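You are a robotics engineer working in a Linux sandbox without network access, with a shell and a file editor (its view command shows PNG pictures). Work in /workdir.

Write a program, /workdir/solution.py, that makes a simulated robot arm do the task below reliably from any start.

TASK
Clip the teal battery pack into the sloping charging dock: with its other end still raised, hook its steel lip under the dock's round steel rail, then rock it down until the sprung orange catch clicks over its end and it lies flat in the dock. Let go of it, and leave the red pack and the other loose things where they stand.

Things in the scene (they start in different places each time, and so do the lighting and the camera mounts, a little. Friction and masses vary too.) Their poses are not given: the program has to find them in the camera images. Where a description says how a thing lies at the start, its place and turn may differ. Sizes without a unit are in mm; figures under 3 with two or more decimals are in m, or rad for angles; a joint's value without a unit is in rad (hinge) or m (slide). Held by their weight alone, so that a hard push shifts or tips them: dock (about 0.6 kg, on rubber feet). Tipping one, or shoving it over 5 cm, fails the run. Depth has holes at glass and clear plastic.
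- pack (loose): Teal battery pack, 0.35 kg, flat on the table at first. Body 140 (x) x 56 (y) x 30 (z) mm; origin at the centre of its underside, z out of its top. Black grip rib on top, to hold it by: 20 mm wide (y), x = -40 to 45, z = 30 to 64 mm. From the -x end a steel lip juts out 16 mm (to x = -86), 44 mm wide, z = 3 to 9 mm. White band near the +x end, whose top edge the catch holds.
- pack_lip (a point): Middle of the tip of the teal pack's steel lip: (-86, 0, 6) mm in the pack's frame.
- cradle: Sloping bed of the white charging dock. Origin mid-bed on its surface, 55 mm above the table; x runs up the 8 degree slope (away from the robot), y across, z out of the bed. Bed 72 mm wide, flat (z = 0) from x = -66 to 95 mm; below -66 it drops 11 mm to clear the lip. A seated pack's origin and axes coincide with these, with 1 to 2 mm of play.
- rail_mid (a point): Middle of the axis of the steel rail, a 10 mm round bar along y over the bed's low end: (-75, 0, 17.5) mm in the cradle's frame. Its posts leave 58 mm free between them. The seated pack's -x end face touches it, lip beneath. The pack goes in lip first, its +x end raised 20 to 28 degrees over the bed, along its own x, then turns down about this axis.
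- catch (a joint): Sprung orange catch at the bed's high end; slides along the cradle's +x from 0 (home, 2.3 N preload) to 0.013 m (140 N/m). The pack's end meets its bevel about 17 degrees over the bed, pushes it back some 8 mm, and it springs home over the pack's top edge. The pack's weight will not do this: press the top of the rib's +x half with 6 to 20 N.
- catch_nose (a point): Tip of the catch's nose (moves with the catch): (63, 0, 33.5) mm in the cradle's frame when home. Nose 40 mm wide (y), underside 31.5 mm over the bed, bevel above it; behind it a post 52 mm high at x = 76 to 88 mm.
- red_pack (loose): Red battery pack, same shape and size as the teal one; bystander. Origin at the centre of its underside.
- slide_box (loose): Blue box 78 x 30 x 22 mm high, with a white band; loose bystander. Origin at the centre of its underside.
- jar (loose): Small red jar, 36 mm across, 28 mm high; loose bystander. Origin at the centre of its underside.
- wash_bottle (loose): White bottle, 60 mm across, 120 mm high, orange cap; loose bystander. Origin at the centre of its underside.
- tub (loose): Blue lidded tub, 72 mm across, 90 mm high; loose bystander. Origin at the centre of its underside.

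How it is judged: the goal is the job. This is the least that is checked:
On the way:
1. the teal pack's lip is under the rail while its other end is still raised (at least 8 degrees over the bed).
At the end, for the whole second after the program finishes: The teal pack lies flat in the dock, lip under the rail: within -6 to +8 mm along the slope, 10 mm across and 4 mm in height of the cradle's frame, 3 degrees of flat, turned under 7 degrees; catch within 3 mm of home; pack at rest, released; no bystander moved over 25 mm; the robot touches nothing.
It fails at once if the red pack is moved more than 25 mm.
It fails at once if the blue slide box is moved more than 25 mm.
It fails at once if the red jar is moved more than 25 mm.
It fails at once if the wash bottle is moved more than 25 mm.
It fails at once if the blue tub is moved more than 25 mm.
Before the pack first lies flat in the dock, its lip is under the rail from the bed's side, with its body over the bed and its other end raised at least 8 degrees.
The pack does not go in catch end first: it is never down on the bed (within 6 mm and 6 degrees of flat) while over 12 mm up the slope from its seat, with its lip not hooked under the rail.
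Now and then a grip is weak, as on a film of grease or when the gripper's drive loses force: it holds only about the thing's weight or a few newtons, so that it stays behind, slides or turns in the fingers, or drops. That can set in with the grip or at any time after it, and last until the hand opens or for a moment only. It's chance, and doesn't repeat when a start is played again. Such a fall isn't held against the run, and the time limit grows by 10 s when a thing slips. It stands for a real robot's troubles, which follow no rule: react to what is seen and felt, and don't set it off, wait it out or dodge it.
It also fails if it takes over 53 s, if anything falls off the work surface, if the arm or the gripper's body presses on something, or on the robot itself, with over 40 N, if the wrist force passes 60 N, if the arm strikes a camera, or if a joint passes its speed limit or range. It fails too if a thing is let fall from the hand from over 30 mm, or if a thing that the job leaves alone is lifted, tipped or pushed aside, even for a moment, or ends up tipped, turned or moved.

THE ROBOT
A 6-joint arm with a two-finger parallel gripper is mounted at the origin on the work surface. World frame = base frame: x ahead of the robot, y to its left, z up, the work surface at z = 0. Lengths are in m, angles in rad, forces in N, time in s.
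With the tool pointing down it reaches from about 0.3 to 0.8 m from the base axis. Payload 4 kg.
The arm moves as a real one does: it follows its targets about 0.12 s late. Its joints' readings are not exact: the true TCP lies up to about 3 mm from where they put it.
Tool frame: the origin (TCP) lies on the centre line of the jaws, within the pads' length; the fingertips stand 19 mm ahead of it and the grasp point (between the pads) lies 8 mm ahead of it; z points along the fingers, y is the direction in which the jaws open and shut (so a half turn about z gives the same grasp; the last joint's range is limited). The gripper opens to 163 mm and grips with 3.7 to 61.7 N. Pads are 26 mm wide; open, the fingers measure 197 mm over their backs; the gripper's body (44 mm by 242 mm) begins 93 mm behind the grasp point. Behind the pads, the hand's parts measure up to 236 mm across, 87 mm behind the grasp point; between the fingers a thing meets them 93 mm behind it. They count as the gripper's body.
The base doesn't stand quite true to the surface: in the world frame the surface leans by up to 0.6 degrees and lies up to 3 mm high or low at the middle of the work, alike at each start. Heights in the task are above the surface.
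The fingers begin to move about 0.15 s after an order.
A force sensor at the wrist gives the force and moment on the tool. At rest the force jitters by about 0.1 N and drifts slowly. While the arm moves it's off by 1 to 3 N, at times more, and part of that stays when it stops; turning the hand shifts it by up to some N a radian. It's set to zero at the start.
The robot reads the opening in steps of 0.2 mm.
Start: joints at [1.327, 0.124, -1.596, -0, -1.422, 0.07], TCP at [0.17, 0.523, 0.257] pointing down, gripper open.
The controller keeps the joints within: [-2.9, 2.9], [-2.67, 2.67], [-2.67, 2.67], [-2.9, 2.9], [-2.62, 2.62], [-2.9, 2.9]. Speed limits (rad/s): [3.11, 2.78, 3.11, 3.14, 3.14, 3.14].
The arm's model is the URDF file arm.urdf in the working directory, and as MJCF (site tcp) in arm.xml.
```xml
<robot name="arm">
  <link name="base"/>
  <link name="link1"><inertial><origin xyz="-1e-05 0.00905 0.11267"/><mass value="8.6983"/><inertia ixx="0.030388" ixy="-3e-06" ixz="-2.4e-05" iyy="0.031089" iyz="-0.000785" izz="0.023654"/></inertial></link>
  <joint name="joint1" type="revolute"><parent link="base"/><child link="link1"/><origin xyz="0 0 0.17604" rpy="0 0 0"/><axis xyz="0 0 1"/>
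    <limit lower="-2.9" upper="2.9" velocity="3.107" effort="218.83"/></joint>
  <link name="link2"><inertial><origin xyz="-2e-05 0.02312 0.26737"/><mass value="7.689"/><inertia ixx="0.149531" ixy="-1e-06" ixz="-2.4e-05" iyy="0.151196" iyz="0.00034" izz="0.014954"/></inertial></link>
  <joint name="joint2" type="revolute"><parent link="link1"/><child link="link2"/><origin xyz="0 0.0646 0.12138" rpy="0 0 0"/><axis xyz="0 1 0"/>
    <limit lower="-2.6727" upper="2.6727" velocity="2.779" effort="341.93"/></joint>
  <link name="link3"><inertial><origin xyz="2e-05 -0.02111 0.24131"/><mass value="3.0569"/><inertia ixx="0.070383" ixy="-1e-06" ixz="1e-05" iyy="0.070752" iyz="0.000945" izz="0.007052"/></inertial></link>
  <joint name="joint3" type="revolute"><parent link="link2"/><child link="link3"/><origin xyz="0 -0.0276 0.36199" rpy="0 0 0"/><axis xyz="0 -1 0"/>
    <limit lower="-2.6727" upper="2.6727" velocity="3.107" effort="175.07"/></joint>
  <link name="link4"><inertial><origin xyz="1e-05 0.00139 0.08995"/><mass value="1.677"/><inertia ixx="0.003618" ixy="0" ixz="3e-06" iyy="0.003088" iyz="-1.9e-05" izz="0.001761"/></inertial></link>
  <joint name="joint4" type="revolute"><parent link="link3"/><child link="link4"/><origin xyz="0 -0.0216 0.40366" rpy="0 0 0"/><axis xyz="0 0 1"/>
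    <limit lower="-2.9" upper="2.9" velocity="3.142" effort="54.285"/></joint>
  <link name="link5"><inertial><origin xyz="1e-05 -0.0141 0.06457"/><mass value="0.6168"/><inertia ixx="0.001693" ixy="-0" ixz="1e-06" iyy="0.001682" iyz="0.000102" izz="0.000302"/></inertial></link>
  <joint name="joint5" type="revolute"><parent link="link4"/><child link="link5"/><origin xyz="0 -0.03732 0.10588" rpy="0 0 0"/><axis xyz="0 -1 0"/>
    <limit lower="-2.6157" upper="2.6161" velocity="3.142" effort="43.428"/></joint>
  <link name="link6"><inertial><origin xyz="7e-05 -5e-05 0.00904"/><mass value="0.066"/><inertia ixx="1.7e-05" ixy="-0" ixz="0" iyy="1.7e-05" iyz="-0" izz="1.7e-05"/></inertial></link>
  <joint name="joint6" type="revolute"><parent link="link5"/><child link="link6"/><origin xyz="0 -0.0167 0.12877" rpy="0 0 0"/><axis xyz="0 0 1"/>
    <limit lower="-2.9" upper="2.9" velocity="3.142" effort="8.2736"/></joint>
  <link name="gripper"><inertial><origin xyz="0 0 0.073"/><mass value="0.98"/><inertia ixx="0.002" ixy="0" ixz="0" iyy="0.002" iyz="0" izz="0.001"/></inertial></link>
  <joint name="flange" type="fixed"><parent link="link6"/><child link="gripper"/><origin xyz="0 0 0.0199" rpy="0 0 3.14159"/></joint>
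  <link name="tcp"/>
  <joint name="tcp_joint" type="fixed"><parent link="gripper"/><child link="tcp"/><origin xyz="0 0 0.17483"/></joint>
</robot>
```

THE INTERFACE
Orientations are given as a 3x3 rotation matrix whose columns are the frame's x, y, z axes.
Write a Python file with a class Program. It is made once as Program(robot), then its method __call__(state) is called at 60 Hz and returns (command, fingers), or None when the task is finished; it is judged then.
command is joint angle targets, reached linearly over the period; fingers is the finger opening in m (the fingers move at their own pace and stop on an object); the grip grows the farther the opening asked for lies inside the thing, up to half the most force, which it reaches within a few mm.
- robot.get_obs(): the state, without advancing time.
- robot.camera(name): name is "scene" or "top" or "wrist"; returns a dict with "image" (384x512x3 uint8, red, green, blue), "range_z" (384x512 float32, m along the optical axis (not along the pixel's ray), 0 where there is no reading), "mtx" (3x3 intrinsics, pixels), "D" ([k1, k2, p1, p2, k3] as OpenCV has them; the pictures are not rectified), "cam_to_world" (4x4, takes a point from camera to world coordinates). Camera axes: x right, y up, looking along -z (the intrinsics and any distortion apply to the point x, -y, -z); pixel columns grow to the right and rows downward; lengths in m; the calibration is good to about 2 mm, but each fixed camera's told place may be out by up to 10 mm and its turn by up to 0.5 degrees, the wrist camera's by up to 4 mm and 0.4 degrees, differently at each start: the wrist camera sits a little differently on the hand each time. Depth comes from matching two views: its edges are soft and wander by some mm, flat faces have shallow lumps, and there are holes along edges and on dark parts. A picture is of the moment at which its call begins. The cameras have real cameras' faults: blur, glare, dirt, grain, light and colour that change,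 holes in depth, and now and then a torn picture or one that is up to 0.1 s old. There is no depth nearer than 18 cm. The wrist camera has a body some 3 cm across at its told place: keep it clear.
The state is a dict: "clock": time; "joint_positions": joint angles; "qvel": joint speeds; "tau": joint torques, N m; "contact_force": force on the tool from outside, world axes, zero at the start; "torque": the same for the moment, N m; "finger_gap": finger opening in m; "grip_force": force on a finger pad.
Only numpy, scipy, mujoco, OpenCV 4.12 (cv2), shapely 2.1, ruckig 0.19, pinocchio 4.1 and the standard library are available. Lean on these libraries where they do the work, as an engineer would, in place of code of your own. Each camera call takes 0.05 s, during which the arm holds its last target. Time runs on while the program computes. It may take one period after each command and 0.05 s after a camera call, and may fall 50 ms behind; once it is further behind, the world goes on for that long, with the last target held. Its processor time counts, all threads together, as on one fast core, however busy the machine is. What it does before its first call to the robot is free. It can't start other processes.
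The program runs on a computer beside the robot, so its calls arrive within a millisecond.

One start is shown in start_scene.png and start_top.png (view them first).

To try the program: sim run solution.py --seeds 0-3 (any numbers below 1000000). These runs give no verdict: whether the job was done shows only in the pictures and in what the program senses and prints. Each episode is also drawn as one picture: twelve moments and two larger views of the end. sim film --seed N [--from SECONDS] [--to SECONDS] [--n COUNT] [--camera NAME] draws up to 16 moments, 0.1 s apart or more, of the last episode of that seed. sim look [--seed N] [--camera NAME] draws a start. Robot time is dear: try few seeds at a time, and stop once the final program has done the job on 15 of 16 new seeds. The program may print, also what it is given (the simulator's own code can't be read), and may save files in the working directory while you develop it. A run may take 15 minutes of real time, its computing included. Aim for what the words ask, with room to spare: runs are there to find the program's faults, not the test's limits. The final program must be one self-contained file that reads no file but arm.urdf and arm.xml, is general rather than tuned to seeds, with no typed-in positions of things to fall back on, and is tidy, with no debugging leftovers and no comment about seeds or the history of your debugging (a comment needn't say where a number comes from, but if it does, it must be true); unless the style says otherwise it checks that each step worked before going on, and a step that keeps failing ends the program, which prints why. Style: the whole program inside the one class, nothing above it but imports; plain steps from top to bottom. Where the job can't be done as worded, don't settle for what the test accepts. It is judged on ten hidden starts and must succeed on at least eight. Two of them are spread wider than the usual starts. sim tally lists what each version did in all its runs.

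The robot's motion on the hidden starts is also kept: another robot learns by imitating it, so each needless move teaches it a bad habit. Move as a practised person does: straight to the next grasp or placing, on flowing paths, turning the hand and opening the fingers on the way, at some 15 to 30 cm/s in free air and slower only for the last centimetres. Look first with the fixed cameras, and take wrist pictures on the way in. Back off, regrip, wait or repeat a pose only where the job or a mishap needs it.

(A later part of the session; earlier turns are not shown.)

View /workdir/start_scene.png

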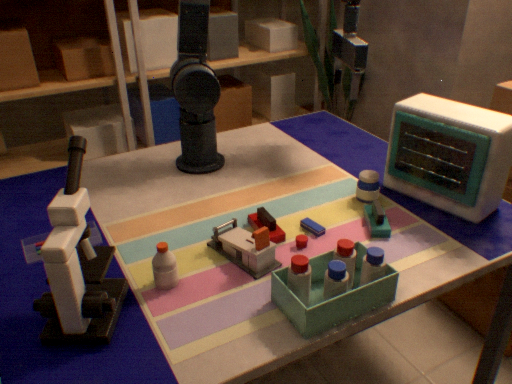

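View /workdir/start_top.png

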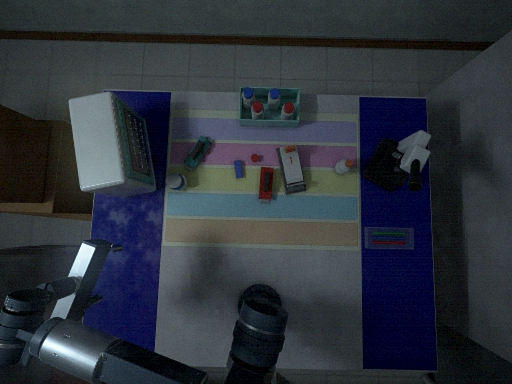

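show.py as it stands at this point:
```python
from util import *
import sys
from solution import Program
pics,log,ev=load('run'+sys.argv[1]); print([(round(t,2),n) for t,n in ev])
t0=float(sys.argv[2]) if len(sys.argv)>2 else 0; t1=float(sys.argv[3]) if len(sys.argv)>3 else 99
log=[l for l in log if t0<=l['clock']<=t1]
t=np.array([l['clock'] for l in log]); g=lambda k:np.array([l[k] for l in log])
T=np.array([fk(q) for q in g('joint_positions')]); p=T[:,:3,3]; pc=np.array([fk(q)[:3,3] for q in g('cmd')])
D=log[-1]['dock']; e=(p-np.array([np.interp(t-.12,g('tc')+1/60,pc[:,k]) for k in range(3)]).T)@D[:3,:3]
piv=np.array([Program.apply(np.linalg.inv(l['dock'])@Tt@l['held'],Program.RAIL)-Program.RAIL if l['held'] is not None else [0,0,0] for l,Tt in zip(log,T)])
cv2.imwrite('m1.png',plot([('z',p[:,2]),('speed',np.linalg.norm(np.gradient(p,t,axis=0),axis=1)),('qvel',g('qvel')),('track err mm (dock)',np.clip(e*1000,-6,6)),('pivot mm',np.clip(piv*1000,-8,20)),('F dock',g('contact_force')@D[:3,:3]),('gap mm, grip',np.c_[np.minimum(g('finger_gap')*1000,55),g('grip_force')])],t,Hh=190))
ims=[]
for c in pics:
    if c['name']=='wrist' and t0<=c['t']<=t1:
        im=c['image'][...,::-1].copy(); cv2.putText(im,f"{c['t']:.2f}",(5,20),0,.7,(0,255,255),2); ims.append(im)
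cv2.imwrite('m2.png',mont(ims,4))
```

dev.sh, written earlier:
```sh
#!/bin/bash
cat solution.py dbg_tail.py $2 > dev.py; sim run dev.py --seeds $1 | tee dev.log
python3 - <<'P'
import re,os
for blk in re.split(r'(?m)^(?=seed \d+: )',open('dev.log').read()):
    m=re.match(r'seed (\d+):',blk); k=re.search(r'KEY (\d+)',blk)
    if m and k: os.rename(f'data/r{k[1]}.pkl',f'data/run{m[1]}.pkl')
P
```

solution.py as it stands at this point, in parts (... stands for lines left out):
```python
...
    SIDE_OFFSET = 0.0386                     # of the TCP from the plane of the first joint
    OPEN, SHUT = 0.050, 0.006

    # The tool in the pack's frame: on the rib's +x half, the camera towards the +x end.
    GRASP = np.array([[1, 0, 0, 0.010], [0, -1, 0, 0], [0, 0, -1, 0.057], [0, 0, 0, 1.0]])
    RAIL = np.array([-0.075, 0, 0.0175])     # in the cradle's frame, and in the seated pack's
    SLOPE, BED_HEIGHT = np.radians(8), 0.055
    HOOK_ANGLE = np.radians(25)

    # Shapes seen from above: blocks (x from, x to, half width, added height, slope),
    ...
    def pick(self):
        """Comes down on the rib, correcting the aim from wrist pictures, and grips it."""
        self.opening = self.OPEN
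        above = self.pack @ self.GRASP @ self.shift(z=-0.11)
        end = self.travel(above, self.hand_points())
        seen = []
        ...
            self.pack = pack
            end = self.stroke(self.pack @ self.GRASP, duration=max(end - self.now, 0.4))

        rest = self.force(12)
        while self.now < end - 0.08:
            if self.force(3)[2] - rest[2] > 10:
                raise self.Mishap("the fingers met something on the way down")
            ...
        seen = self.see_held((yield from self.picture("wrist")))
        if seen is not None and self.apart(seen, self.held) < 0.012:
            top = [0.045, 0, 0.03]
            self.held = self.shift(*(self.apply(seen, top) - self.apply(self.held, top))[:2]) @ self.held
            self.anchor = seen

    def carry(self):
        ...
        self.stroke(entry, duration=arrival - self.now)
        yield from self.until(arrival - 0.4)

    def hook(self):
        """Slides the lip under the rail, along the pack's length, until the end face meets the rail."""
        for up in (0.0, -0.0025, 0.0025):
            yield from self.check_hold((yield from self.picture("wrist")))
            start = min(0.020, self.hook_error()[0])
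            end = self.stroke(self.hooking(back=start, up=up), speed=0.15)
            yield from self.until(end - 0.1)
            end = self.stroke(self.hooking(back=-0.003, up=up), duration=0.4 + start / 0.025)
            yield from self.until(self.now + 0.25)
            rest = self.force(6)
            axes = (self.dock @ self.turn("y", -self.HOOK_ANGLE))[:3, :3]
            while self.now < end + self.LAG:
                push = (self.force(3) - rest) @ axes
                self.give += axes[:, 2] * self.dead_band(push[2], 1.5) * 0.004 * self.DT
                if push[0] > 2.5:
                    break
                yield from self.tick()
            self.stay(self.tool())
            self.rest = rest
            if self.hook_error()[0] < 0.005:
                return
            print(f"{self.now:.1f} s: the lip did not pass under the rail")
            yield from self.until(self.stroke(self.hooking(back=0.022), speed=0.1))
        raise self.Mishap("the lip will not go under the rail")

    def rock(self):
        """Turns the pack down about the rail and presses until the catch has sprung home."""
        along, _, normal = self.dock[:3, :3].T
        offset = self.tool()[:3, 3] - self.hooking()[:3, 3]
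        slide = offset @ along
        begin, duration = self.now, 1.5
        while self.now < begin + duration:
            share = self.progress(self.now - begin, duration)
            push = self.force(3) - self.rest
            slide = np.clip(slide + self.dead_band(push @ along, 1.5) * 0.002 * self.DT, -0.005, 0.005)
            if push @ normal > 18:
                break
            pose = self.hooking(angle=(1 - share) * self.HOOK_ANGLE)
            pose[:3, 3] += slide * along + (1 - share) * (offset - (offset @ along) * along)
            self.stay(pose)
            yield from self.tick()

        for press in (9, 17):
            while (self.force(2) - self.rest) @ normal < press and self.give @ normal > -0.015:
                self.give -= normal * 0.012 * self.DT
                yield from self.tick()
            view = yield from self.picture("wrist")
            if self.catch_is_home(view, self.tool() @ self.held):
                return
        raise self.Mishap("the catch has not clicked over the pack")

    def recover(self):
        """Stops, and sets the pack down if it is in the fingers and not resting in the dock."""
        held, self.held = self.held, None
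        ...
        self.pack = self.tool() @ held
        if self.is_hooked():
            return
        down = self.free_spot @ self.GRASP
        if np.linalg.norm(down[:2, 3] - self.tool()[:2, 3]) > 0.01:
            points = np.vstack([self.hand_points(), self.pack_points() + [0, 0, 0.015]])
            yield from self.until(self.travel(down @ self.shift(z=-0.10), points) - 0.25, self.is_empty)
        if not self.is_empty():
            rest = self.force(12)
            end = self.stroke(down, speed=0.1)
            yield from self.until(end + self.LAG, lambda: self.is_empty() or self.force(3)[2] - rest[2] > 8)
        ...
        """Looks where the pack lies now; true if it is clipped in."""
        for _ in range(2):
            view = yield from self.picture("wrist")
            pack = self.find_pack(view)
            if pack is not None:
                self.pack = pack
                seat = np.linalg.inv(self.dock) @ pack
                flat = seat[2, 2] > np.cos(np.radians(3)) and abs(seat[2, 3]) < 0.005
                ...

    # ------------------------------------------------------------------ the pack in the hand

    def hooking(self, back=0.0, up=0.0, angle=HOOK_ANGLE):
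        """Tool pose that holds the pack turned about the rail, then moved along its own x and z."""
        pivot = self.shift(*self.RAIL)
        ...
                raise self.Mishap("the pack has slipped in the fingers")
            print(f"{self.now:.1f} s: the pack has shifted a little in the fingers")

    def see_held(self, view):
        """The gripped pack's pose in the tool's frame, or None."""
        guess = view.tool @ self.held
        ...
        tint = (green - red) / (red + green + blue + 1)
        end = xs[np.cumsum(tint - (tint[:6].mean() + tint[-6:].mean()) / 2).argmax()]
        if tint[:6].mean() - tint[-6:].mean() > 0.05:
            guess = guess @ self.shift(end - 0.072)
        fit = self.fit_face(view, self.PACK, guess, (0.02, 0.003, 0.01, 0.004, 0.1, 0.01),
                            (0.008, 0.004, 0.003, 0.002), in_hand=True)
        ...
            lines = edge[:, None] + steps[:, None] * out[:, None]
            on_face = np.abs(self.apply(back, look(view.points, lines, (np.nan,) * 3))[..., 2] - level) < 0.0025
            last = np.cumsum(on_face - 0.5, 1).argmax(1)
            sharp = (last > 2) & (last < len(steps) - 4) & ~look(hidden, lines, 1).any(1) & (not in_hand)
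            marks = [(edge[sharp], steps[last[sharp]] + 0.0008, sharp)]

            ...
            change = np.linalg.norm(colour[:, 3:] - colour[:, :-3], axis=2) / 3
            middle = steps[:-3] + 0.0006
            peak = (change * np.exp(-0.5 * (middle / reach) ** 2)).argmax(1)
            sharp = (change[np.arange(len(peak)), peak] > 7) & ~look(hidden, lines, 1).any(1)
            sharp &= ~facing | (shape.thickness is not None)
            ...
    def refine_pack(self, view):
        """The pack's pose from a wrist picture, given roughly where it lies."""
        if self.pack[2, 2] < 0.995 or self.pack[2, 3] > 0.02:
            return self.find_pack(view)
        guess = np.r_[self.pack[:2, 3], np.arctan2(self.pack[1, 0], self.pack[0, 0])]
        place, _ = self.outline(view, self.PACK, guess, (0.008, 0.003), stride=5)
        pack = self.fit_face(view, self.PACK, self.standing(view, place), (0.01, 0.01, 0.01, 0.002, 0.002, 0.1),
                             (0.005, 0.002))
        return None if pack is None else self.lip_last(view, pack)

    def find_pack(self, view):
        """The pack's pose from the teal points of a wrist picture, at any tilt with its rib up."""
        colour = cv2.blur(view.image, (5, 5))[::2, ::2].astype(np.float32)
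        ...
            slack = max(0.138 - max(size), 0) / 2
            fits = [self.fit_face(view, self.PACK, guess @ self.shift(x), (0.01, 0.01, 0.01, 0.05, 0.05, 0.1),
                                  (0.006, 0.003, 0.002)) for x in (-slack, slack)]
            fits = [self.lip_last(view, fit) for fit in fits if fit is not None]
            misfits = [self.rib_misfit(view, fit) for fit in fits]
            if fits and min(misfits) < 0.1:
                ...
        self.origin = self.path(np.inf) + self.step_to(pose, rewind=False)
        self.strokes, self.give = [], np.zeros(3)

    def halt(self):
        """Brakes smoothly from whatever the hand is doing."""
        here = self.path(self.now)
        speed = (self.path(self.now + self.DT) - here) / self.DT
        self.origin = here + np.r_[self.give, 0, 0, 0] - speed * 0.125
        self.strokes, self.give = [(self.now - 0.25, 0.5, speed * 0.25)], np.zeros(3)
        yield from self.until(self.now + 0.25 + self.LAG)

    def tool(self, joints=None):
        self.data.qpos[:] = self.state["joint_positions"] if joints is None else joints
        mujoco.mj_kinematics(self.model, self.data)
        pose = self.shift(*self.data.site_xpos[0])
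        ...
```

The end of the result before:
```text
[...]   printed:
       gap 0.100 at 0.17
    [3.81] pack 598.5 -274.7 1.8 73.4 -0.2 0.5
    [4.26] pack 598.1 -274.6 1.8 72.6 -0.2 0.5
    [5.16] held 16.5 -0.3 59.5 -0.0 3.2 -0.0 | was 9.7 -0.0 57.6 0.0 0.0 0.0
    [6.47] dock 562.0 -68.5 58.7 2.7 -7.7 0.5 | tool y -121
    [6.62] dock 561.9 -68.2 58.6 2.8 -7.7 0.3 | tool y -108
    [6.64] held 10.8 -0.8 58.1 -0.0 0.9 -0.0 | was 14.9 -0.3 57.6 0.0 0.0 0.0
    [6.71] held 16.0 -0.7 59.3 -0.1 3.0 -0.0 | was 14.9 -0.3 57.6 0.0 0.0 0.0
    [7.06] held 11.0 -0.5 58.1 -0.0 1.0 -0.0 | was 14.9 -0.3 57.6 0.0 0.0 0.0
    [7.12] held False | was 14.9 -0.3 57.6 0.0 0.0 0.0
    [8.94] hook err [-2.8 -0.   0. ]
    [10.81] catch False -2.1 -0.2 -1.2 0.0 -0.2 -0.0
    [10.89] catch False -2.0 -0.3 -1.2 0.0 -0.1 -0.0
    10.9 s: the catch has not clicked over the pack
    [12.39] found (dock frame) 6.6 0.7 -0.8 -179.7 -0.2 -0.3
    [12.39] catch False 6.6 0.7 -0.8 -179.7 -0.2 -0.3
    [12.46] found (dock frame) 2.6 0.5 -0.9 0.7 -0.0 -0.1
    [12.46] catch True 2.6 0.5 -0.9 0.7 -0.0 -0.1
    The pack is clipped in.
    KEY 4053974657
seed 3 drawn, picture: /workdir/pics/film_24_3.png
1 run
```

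```bash
cd /workdir; python3 show.py 3
```

View /workdir/m1.png

View /workdir/m2.png

```text
[(0.29, 'pick'), (5.16, 'carry'), (6.99, 'hook'), (8.94, 'rock'), (10.89, 'recover'), (11.28, 'release'), (12.32, 'inspect')]
```

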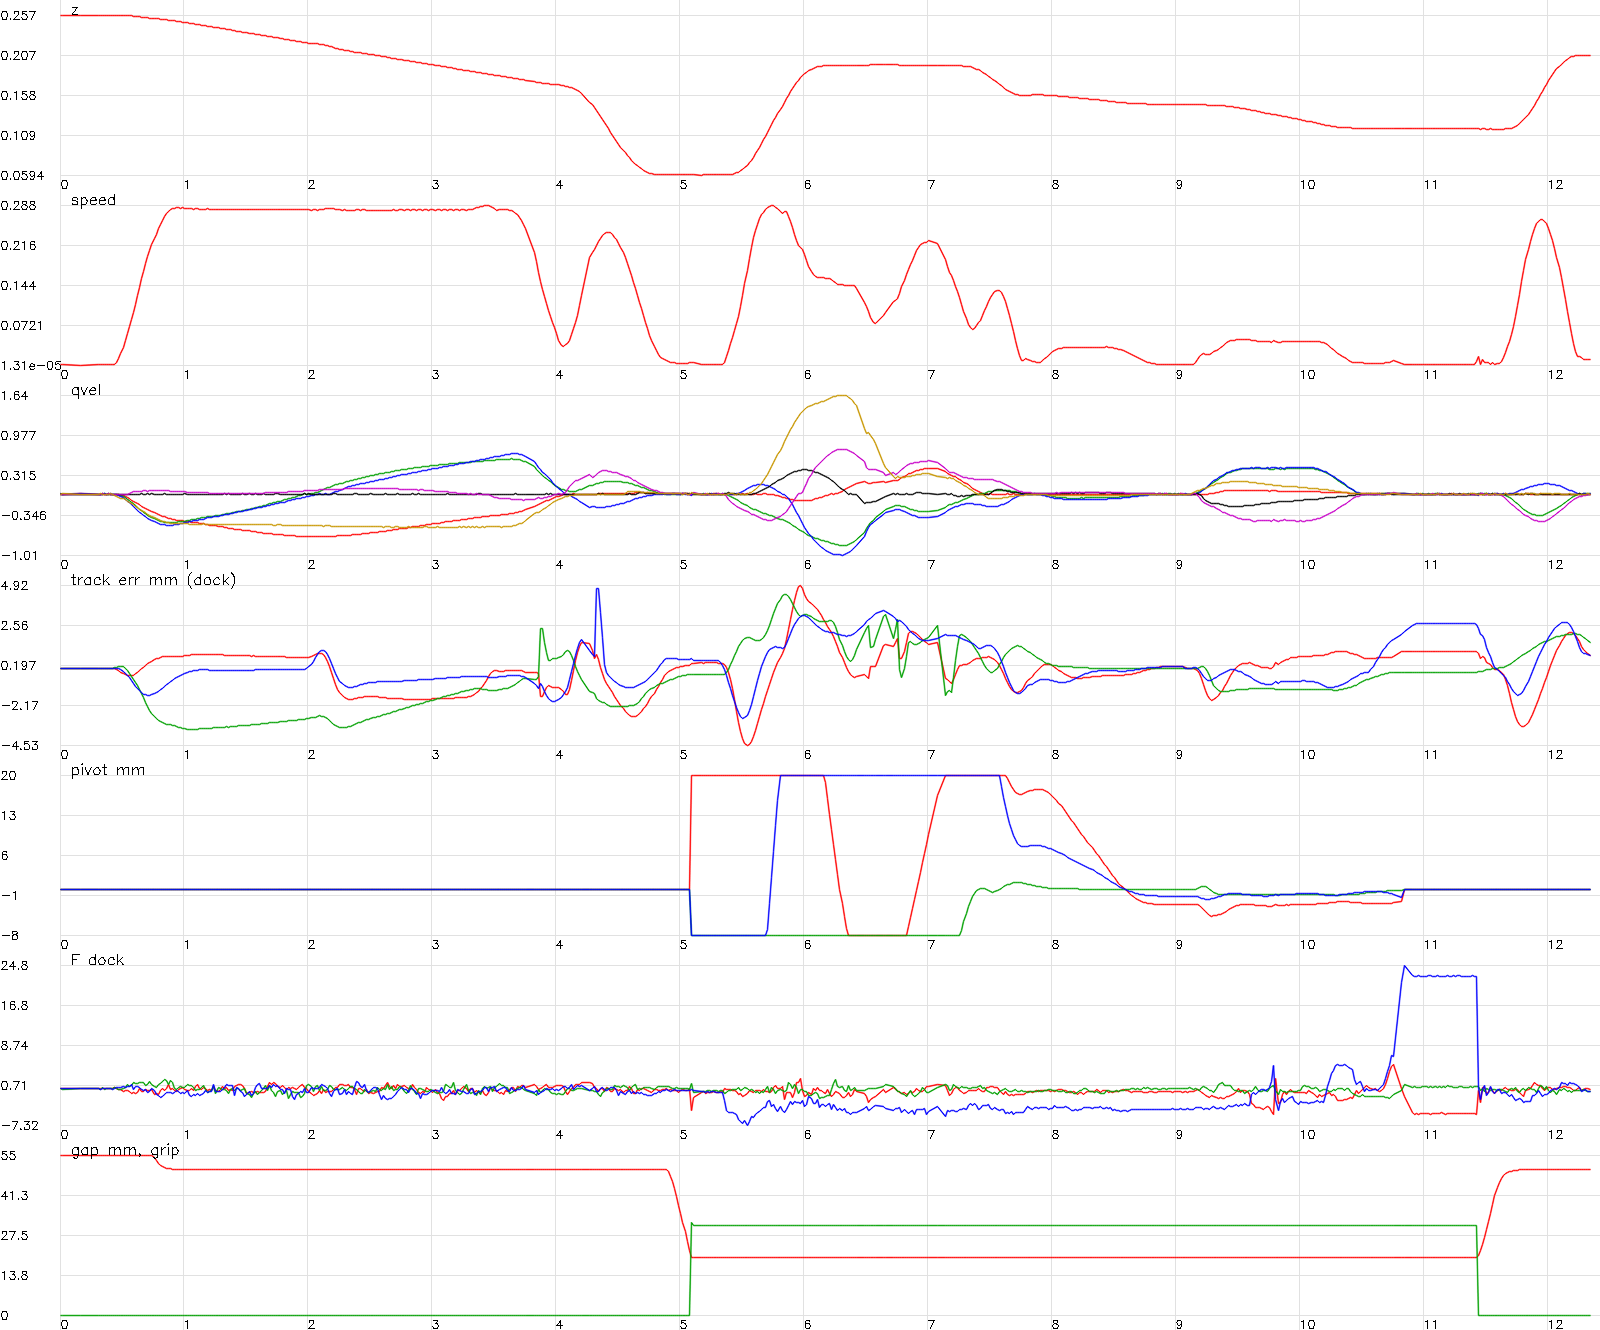

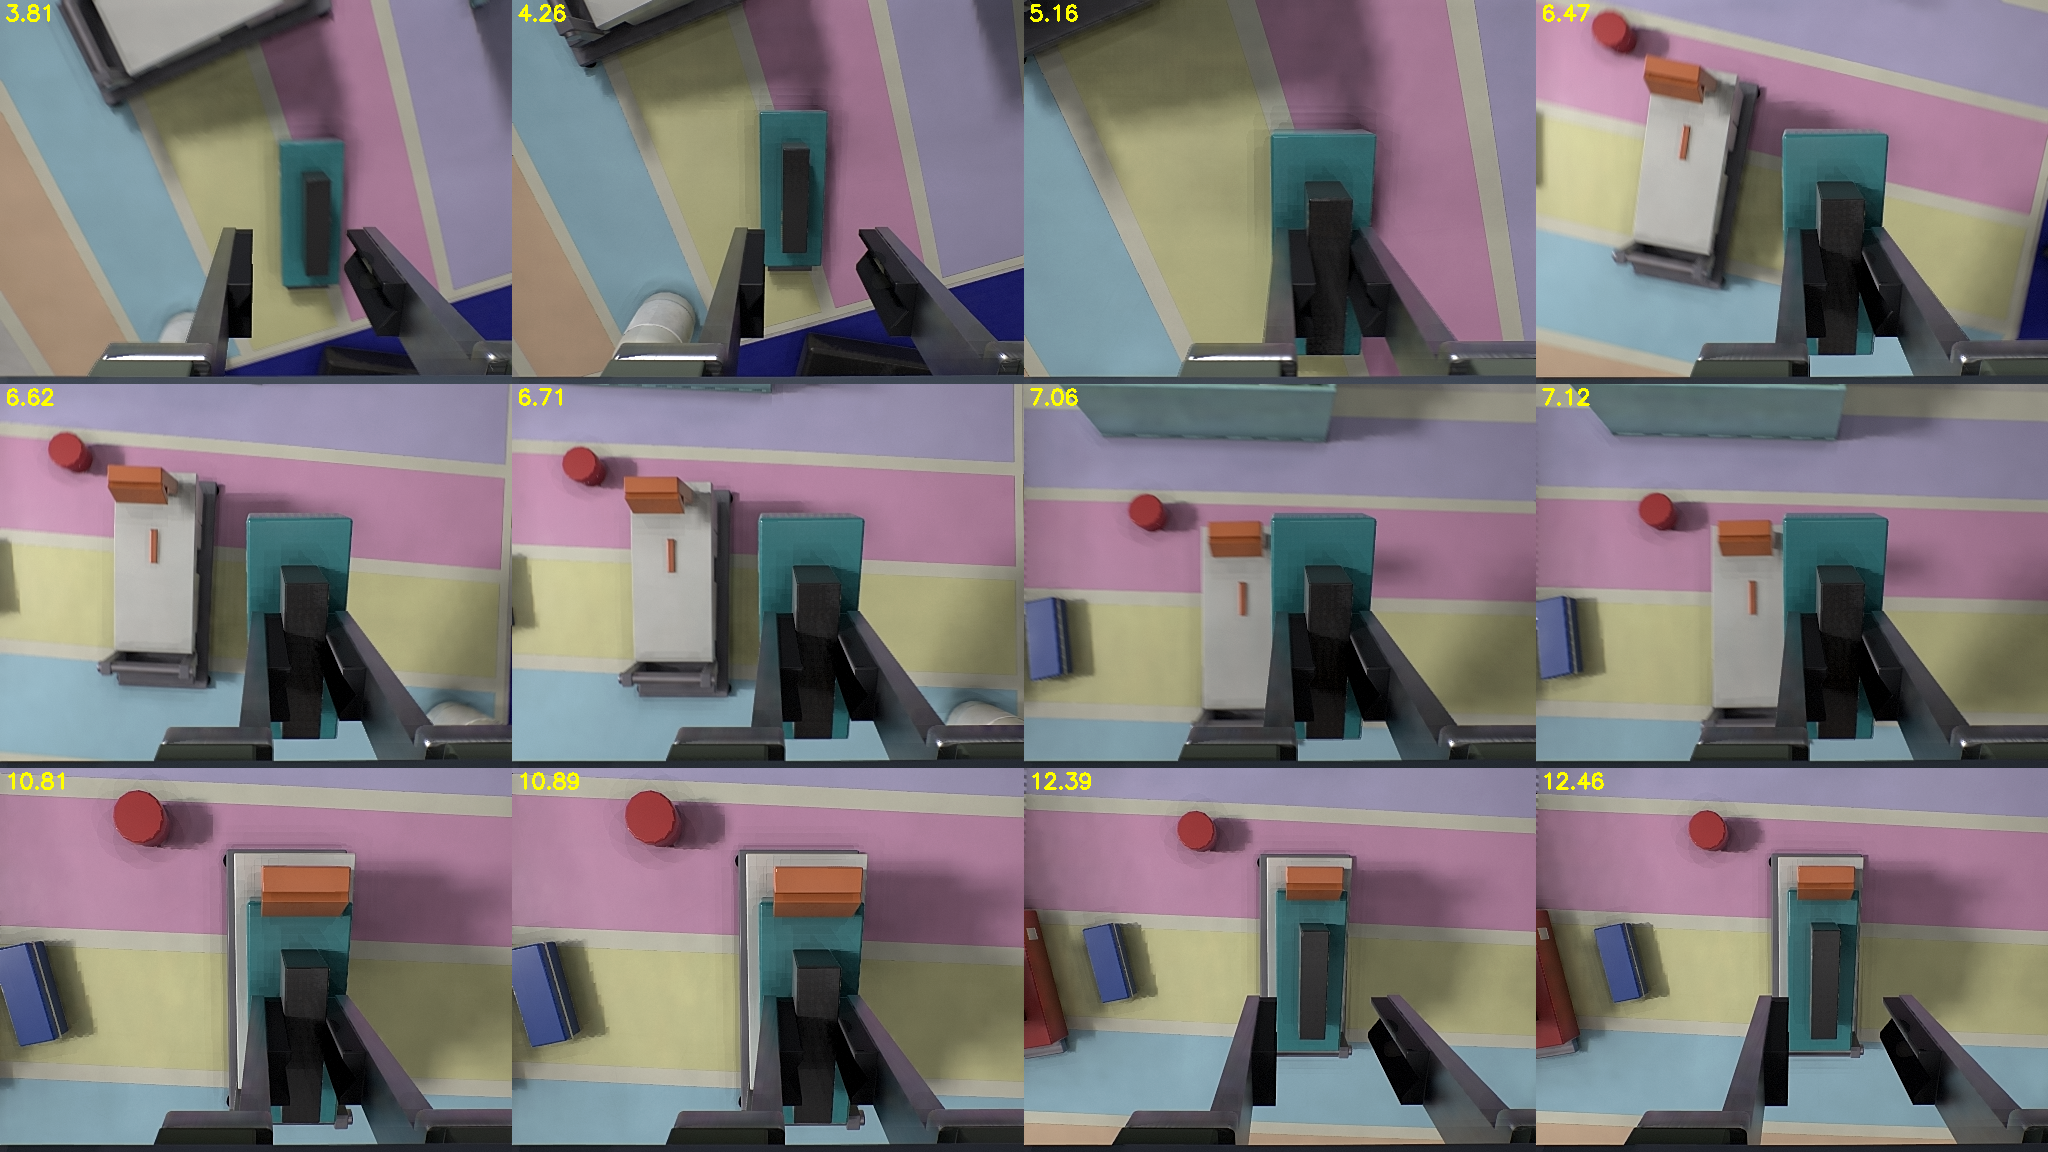

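```bash
cd /workdir; cat > ed.py <<'E'
class Ed:
    def __init__(s,f='solution.py'): s.f=f; s.s=open(f).read()
    def r(s,a,b):
        assert s.s.count(a)==1,(s.s.count(a),a); s.s=s.s.replace(a,b)
    def between(s,a,b,new):
        i=s.s.index(a); j=s.s.index(b,i); s.s=s.s[:i]+new+s.s[j:]
    def save(s): open(s.f,'w').write(s.s)
E
python3 - <<'E'
from ed import Ed
e=Ed()
e.between("    # The tool in the pack's frame","    RAIL =",'''    # The tool in the pack's frame: on the rib's +x half, leaning 4 degrees towards the lip, which
    # puts the wrist camera over the pack's +x end and far enough from it to read its depth.
    GRASP = np.eye(4)
    GRASP[:3, :3] = Rotation.from_euler("xy", [180, -4], degrees=True).as_matrix()
    GRASP[:3, 3] = 0.008, 0, 0.057
''')
e.r("np.radians(25)","np.radians(24)")
e.between("        above = self.pack @ self.GRASP","        rest = self.force(12)\n        while",'''        arrival = self.travel(self.above(self.pack), self.hand_points())
        end = self.stroke(self.pack @ self.GRASP, start=arrival - 0.42, duration=1.2)
        yield from self.until(arrival - 0.27)
        pack = self.refine_pack((yield from self.picture("wrist")))
        if pack is None:
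            pack = self.refine_pack((yield from self.picture("wrist")))
        if pack is None or pack[:3, 0] @ self.pack[:3, 0] < 0.9:
            self.brake()
            self.pack = self.pack if pack is None else pack
            yield from self.until(self.stroke(self.above(self.pack), rewind=True))
            pack = self.refine_pack((yield from self.picture("wrist")))
            if pack is None or pack[:3, 0] @ self.pack[:3, 0] < 0.9:
                raise self.Mishap("the pack is not where it was seen")
            end = self.now + 1.0
        self.pack = pack
        self.stroke(self.pack @ self.GRASP, duration=end - self.now)

        yield from self.until(end - 0.6)
        pack = self.refine_pack((yield from self.picture("wrist")))
        if pack is not None and pack[:3, 0] @ self.pack[:3, 0] > 0.9:
            # A late picture, taken on the way down, shows the pack too low.
            pack[2, 3] = max(pack[2, 3], self.pack[2, 3])
            self.pack = pack
            self.stroke(self.pack @ self.GRASP, duration=0.45)

''')
e.r('''            self.held = self.shift(*(self.apply(seen, top) - self.apply(self.held, top))[:2]) @ self.held
''','''            self.held[1, 3] = self.apply(seen, top)[1]
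''')
e.between("    def hook(self):","    def recover",'''    def hook(self):
        """Slides the lip under the rail, along the pack's length, until the end face meets the rail."""
        axes = (self.dock @ self.turn("y", -self.HOOK_ANGLE))[:3, :3]
        for up in (0.0, -0.0025, 0.0025):
            yield from self.check_hold((yield from self.picture("wrist")))
            start = np.clip(self.hook_error()[0], 0.002, 0.022)
            aligned = self.stroke(self.hooking(back=start, up=up), speed=0.12)
            end = self.stroke(self.hooking(up=up), start=aligned - 0.3, duration=0.5 + start / 0.03)
            yield from self.until(aligned + 0.1)
            self.unloaded = self.force(10)
            while self.now < end:
                push = (self.force(3) - self.unloaded) @ axes
                self.give += axes[:, 2] * self.dead_band(push[2], 2.0) * 0.002 * self.DT
                if push[0] > 3.0:
                    self.stay(self.tool())
                    break
                yield from self.tick()
            if self.hook_error()[0] < 0.005:
                return
            print(f"{self.now:.1f} s: the lip did not pass under the rail")
            yield from self.until(self.stroke(self.hooking(back=0.024), speed=0.1))
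        raise self.Mishap("the lip will not go under the rail")

    def rock(self):
        """Turns the pack down about the rail and presses until the catch has sprung home."""
        along, _, normal = self.dock[:3, :3].T
        offset = self.path(np.inf)[:3] + self.give - self.hooking()[:3, 3]
        slide, lift = offset @ along, 0.001
        offset -= slide * along
        begin, duration = self.now, 1.5
        while self.now < begin + duration:
            share = self.progress(self.now - begin, duration)
            push = self.force(3) - self.unloaded
            slide = np.clip(slide + self.dead_band(push @ along, 2.0) * 0.001 * self.DT, -0.003, 0.005)
            lift += max(push @ normal - 12, 0) * 0.002 * self.DT
            pose = self.hooking(angle=(1 - share) * self.HOOK_ANGLE)
            pose[:3, 3] += slide * along + share * lift * normal + (1 - share) * offset
            self.stay(pose)
            yield from self.tick()

        for press in (7, 16):
            deadline = self.now + 2.5
            while (short := press - (self.force(2) - self.unloaded) @ normal) > 0 and self.now < deadline:
                self.give -= normal * min(0.002 + 0.0006 * short, 0.007) * self.DT
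                yield from self.tick()
            view = yield from self.picture("wrist")
            if self.catch_is_home(view, view.tool @ self.held):
                return
        raise self.Mishap("the catch has not clicked over the pack")

''')
e.r("down = self.free_spot @ self.GRASP\n","down = self.free_spot @ self.GRASP\n")
e.r("self.travel(down @ self.shift(z=-0.10), points)","self.travel(self.above(self.free_spot), points)")
e.r('''    def hooking(self,''','''    def above(self, pack):
        return pack @ self.shift(z=0.11) @ self.GRASP

    def hooking(self,''')
e.r('''    def halt(self):
        """Brakes smoothly from whatever the hand is doing."""''','''    def brake(self):
        """Replaces the path by a smooth stop."""''')
e.r('''speed * 0.25)], np.zeros(3)
''','''speed * 0.25)], np.zeros(3)

    def halt(self):
        self.brake()
''')
e.r(" & ~look(hidden, lines, 1).any(1) & (not in_hand)"," & ~look(hidden, lines, 1).any(1)")
e.r("guess @ self.shift(end - 0.072)","guess @ self.shift(end - 0.070)")
e.r("fits = [self.lip_last(view, fit) for fit in fits if fit is not None]","fits = [fit for fit in fits if fit is not None]")
e.r('''            pack = self.find_pack(view)
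            if pack is not None:
                self.pack''','''            pack = self.track_pack(view)
            if pack is not None:
                self.pack''')
e.r("            return self.find_pack(view)\n","            return self.track_pack(view)\n")
e.r('''    def find_pack(self''','''    def track_pack(self, view):
        """The pack's pose at any tilt: where it is thought to be, or else wherever it is in the picture."""
        pack = self.fit_face(view, self.PACK, self.pack, (0.01, 0.01, 0.01, 0.05, 0.05, 0.1), (0.005, 0.003, 0.002))
        return pack if pack is not None and self.rib_misfit(view, pack) < 0.03 else self.find_pack(view)

    def find_pack(self''')
e.save()
e=Ed('dbg_tail.py')
e.r("    def see_held","    def track_pack(s,v): r=super().track_pack(v); s.say('track (dock frame)',r is not None and s.D(np.linalg.inv(s.dock)@r)); return r\n    def see_held")
e.save()
E
./dev.sh 7-8; python3 show.py 7
```

View /workdir/m1.png

View /workdir/m2.png

```text
seed 7: ran (13.17 s, 0.17 s of it while the program computed)
  peaks (forces smoothed over 0.04 s; joint_speed as a share of its limit): {'wrist_N': 17.23, 'joint_speed': 0.7}
  printed:
       gap 0.092 at 0.16
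    [2.77] pack 446.1 -14.9 3.9 -170.6 0.1 -0.5
    [3.22] pack 445.8 -15.2 3.8 -170.3 0.0 -0.4
    [4.08] held 5.6 -2.0 57.6 -0.1 -3.7 0.0 | was 7.5 -0.0 57.3 -0.0 -4.0 0.0
    [6.12] dock 613.5 -158.2 57.5 -7.4 -7.5 0.2 | tool y 113
    [6.27] dock 613.7 -158.6 57.7 -7.4 -7.5 0.3 | tool y 109
    [6.28] held 6.0 -1.9 57.8 -0.0 -3.7 -0.0 | was 7.5 -2.1 57.3 -0.0 -4.0 0.0
    [6.72] held 6.2 -1.8 58.0 -0.1 -3.5 -0.0 | was 7.5 -2.1 57.3 -0.0 -4.0 0.0
    [8.33] hook err [ 0.2 -0.   0. ]
    [9.90] catch False 1.4 -2.1 1.2 -0.3 -0.3 0.1
    [10.75] catch True 2.0 -0.6 -0.5 0.0 -0.2 -0.1
    [11.87] track (dock frame) 3.3 -0.8 -0.3 0.3 0.0 0.2
    [11.87] catch True 3.3 -0.8 -0.3 0.3 0.0 0.2
    The pack is clipped in.
    KEY 4144658335
seed 8: ran (13.48 s, 0.17 s of it while the program computed)
  peaks (forces smoothed over 0.04 s; joint_speed as a share of its limit): {'wrist_N': 10.42, 'joint_speed': 0.76}
  printed:
       gap 0.092 at 0.16
    [3.30] pack 488.1 -162.9 1.9 132.7 -0.2 -0.3
    [3.75] pack 488.7 -163.8 1.9 132.7 -0.3 -0.2
    [4.62] held 7.3 -1.9 57.4 -0.1 -3.9 0.0 | was 7.6 -0.0 57.4 -0.0 -4.0 0.0
    [6.82] dock 428.7 351.1 58.9 8.1 -7.8 0.2 | tool y -135
    [6.97] dock 428.9 351.2 58.9 8.3 -7.7 -0.0 | tool y -112
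    [6.98] held 7.5 -1.9 57.4 0.0 -3.8 -0.0 | was 7.6 -1.9 57.4 -0.0 -4.0 0.0
    [7.40] held 7.2 -2.0 57.1 0.0 -4.2 0.0 | was 7.6 -1.9 57.4 -0.0 -4.0 0.0
    [9.12] hook err [0.2 0.4 0. ]
    [11.07] catch True -0.0 0.1 0.6 0.0 -0.0 0.0
    [12.18] track (dock frame) 0.9 0.3 0.5 -0.3 -0.1 0.4
    [12.18] catch True 0.9 0.3 0.5 -0.3 -0.1 0.4
    The pack is clipped in.
    KEY 4144651693
seed 7 drawn, picture: /workdir/pics/film_26_7.png
seed 8 drawn, picture: /workdir/pics/film_26_8.png
2 run
[(0.3, 'pick'), (4.08, 'carry'), (6.65, 'hook'), (8.33, 'rock'), (10.75, 'release'), (11.8, 'inspect')]
```

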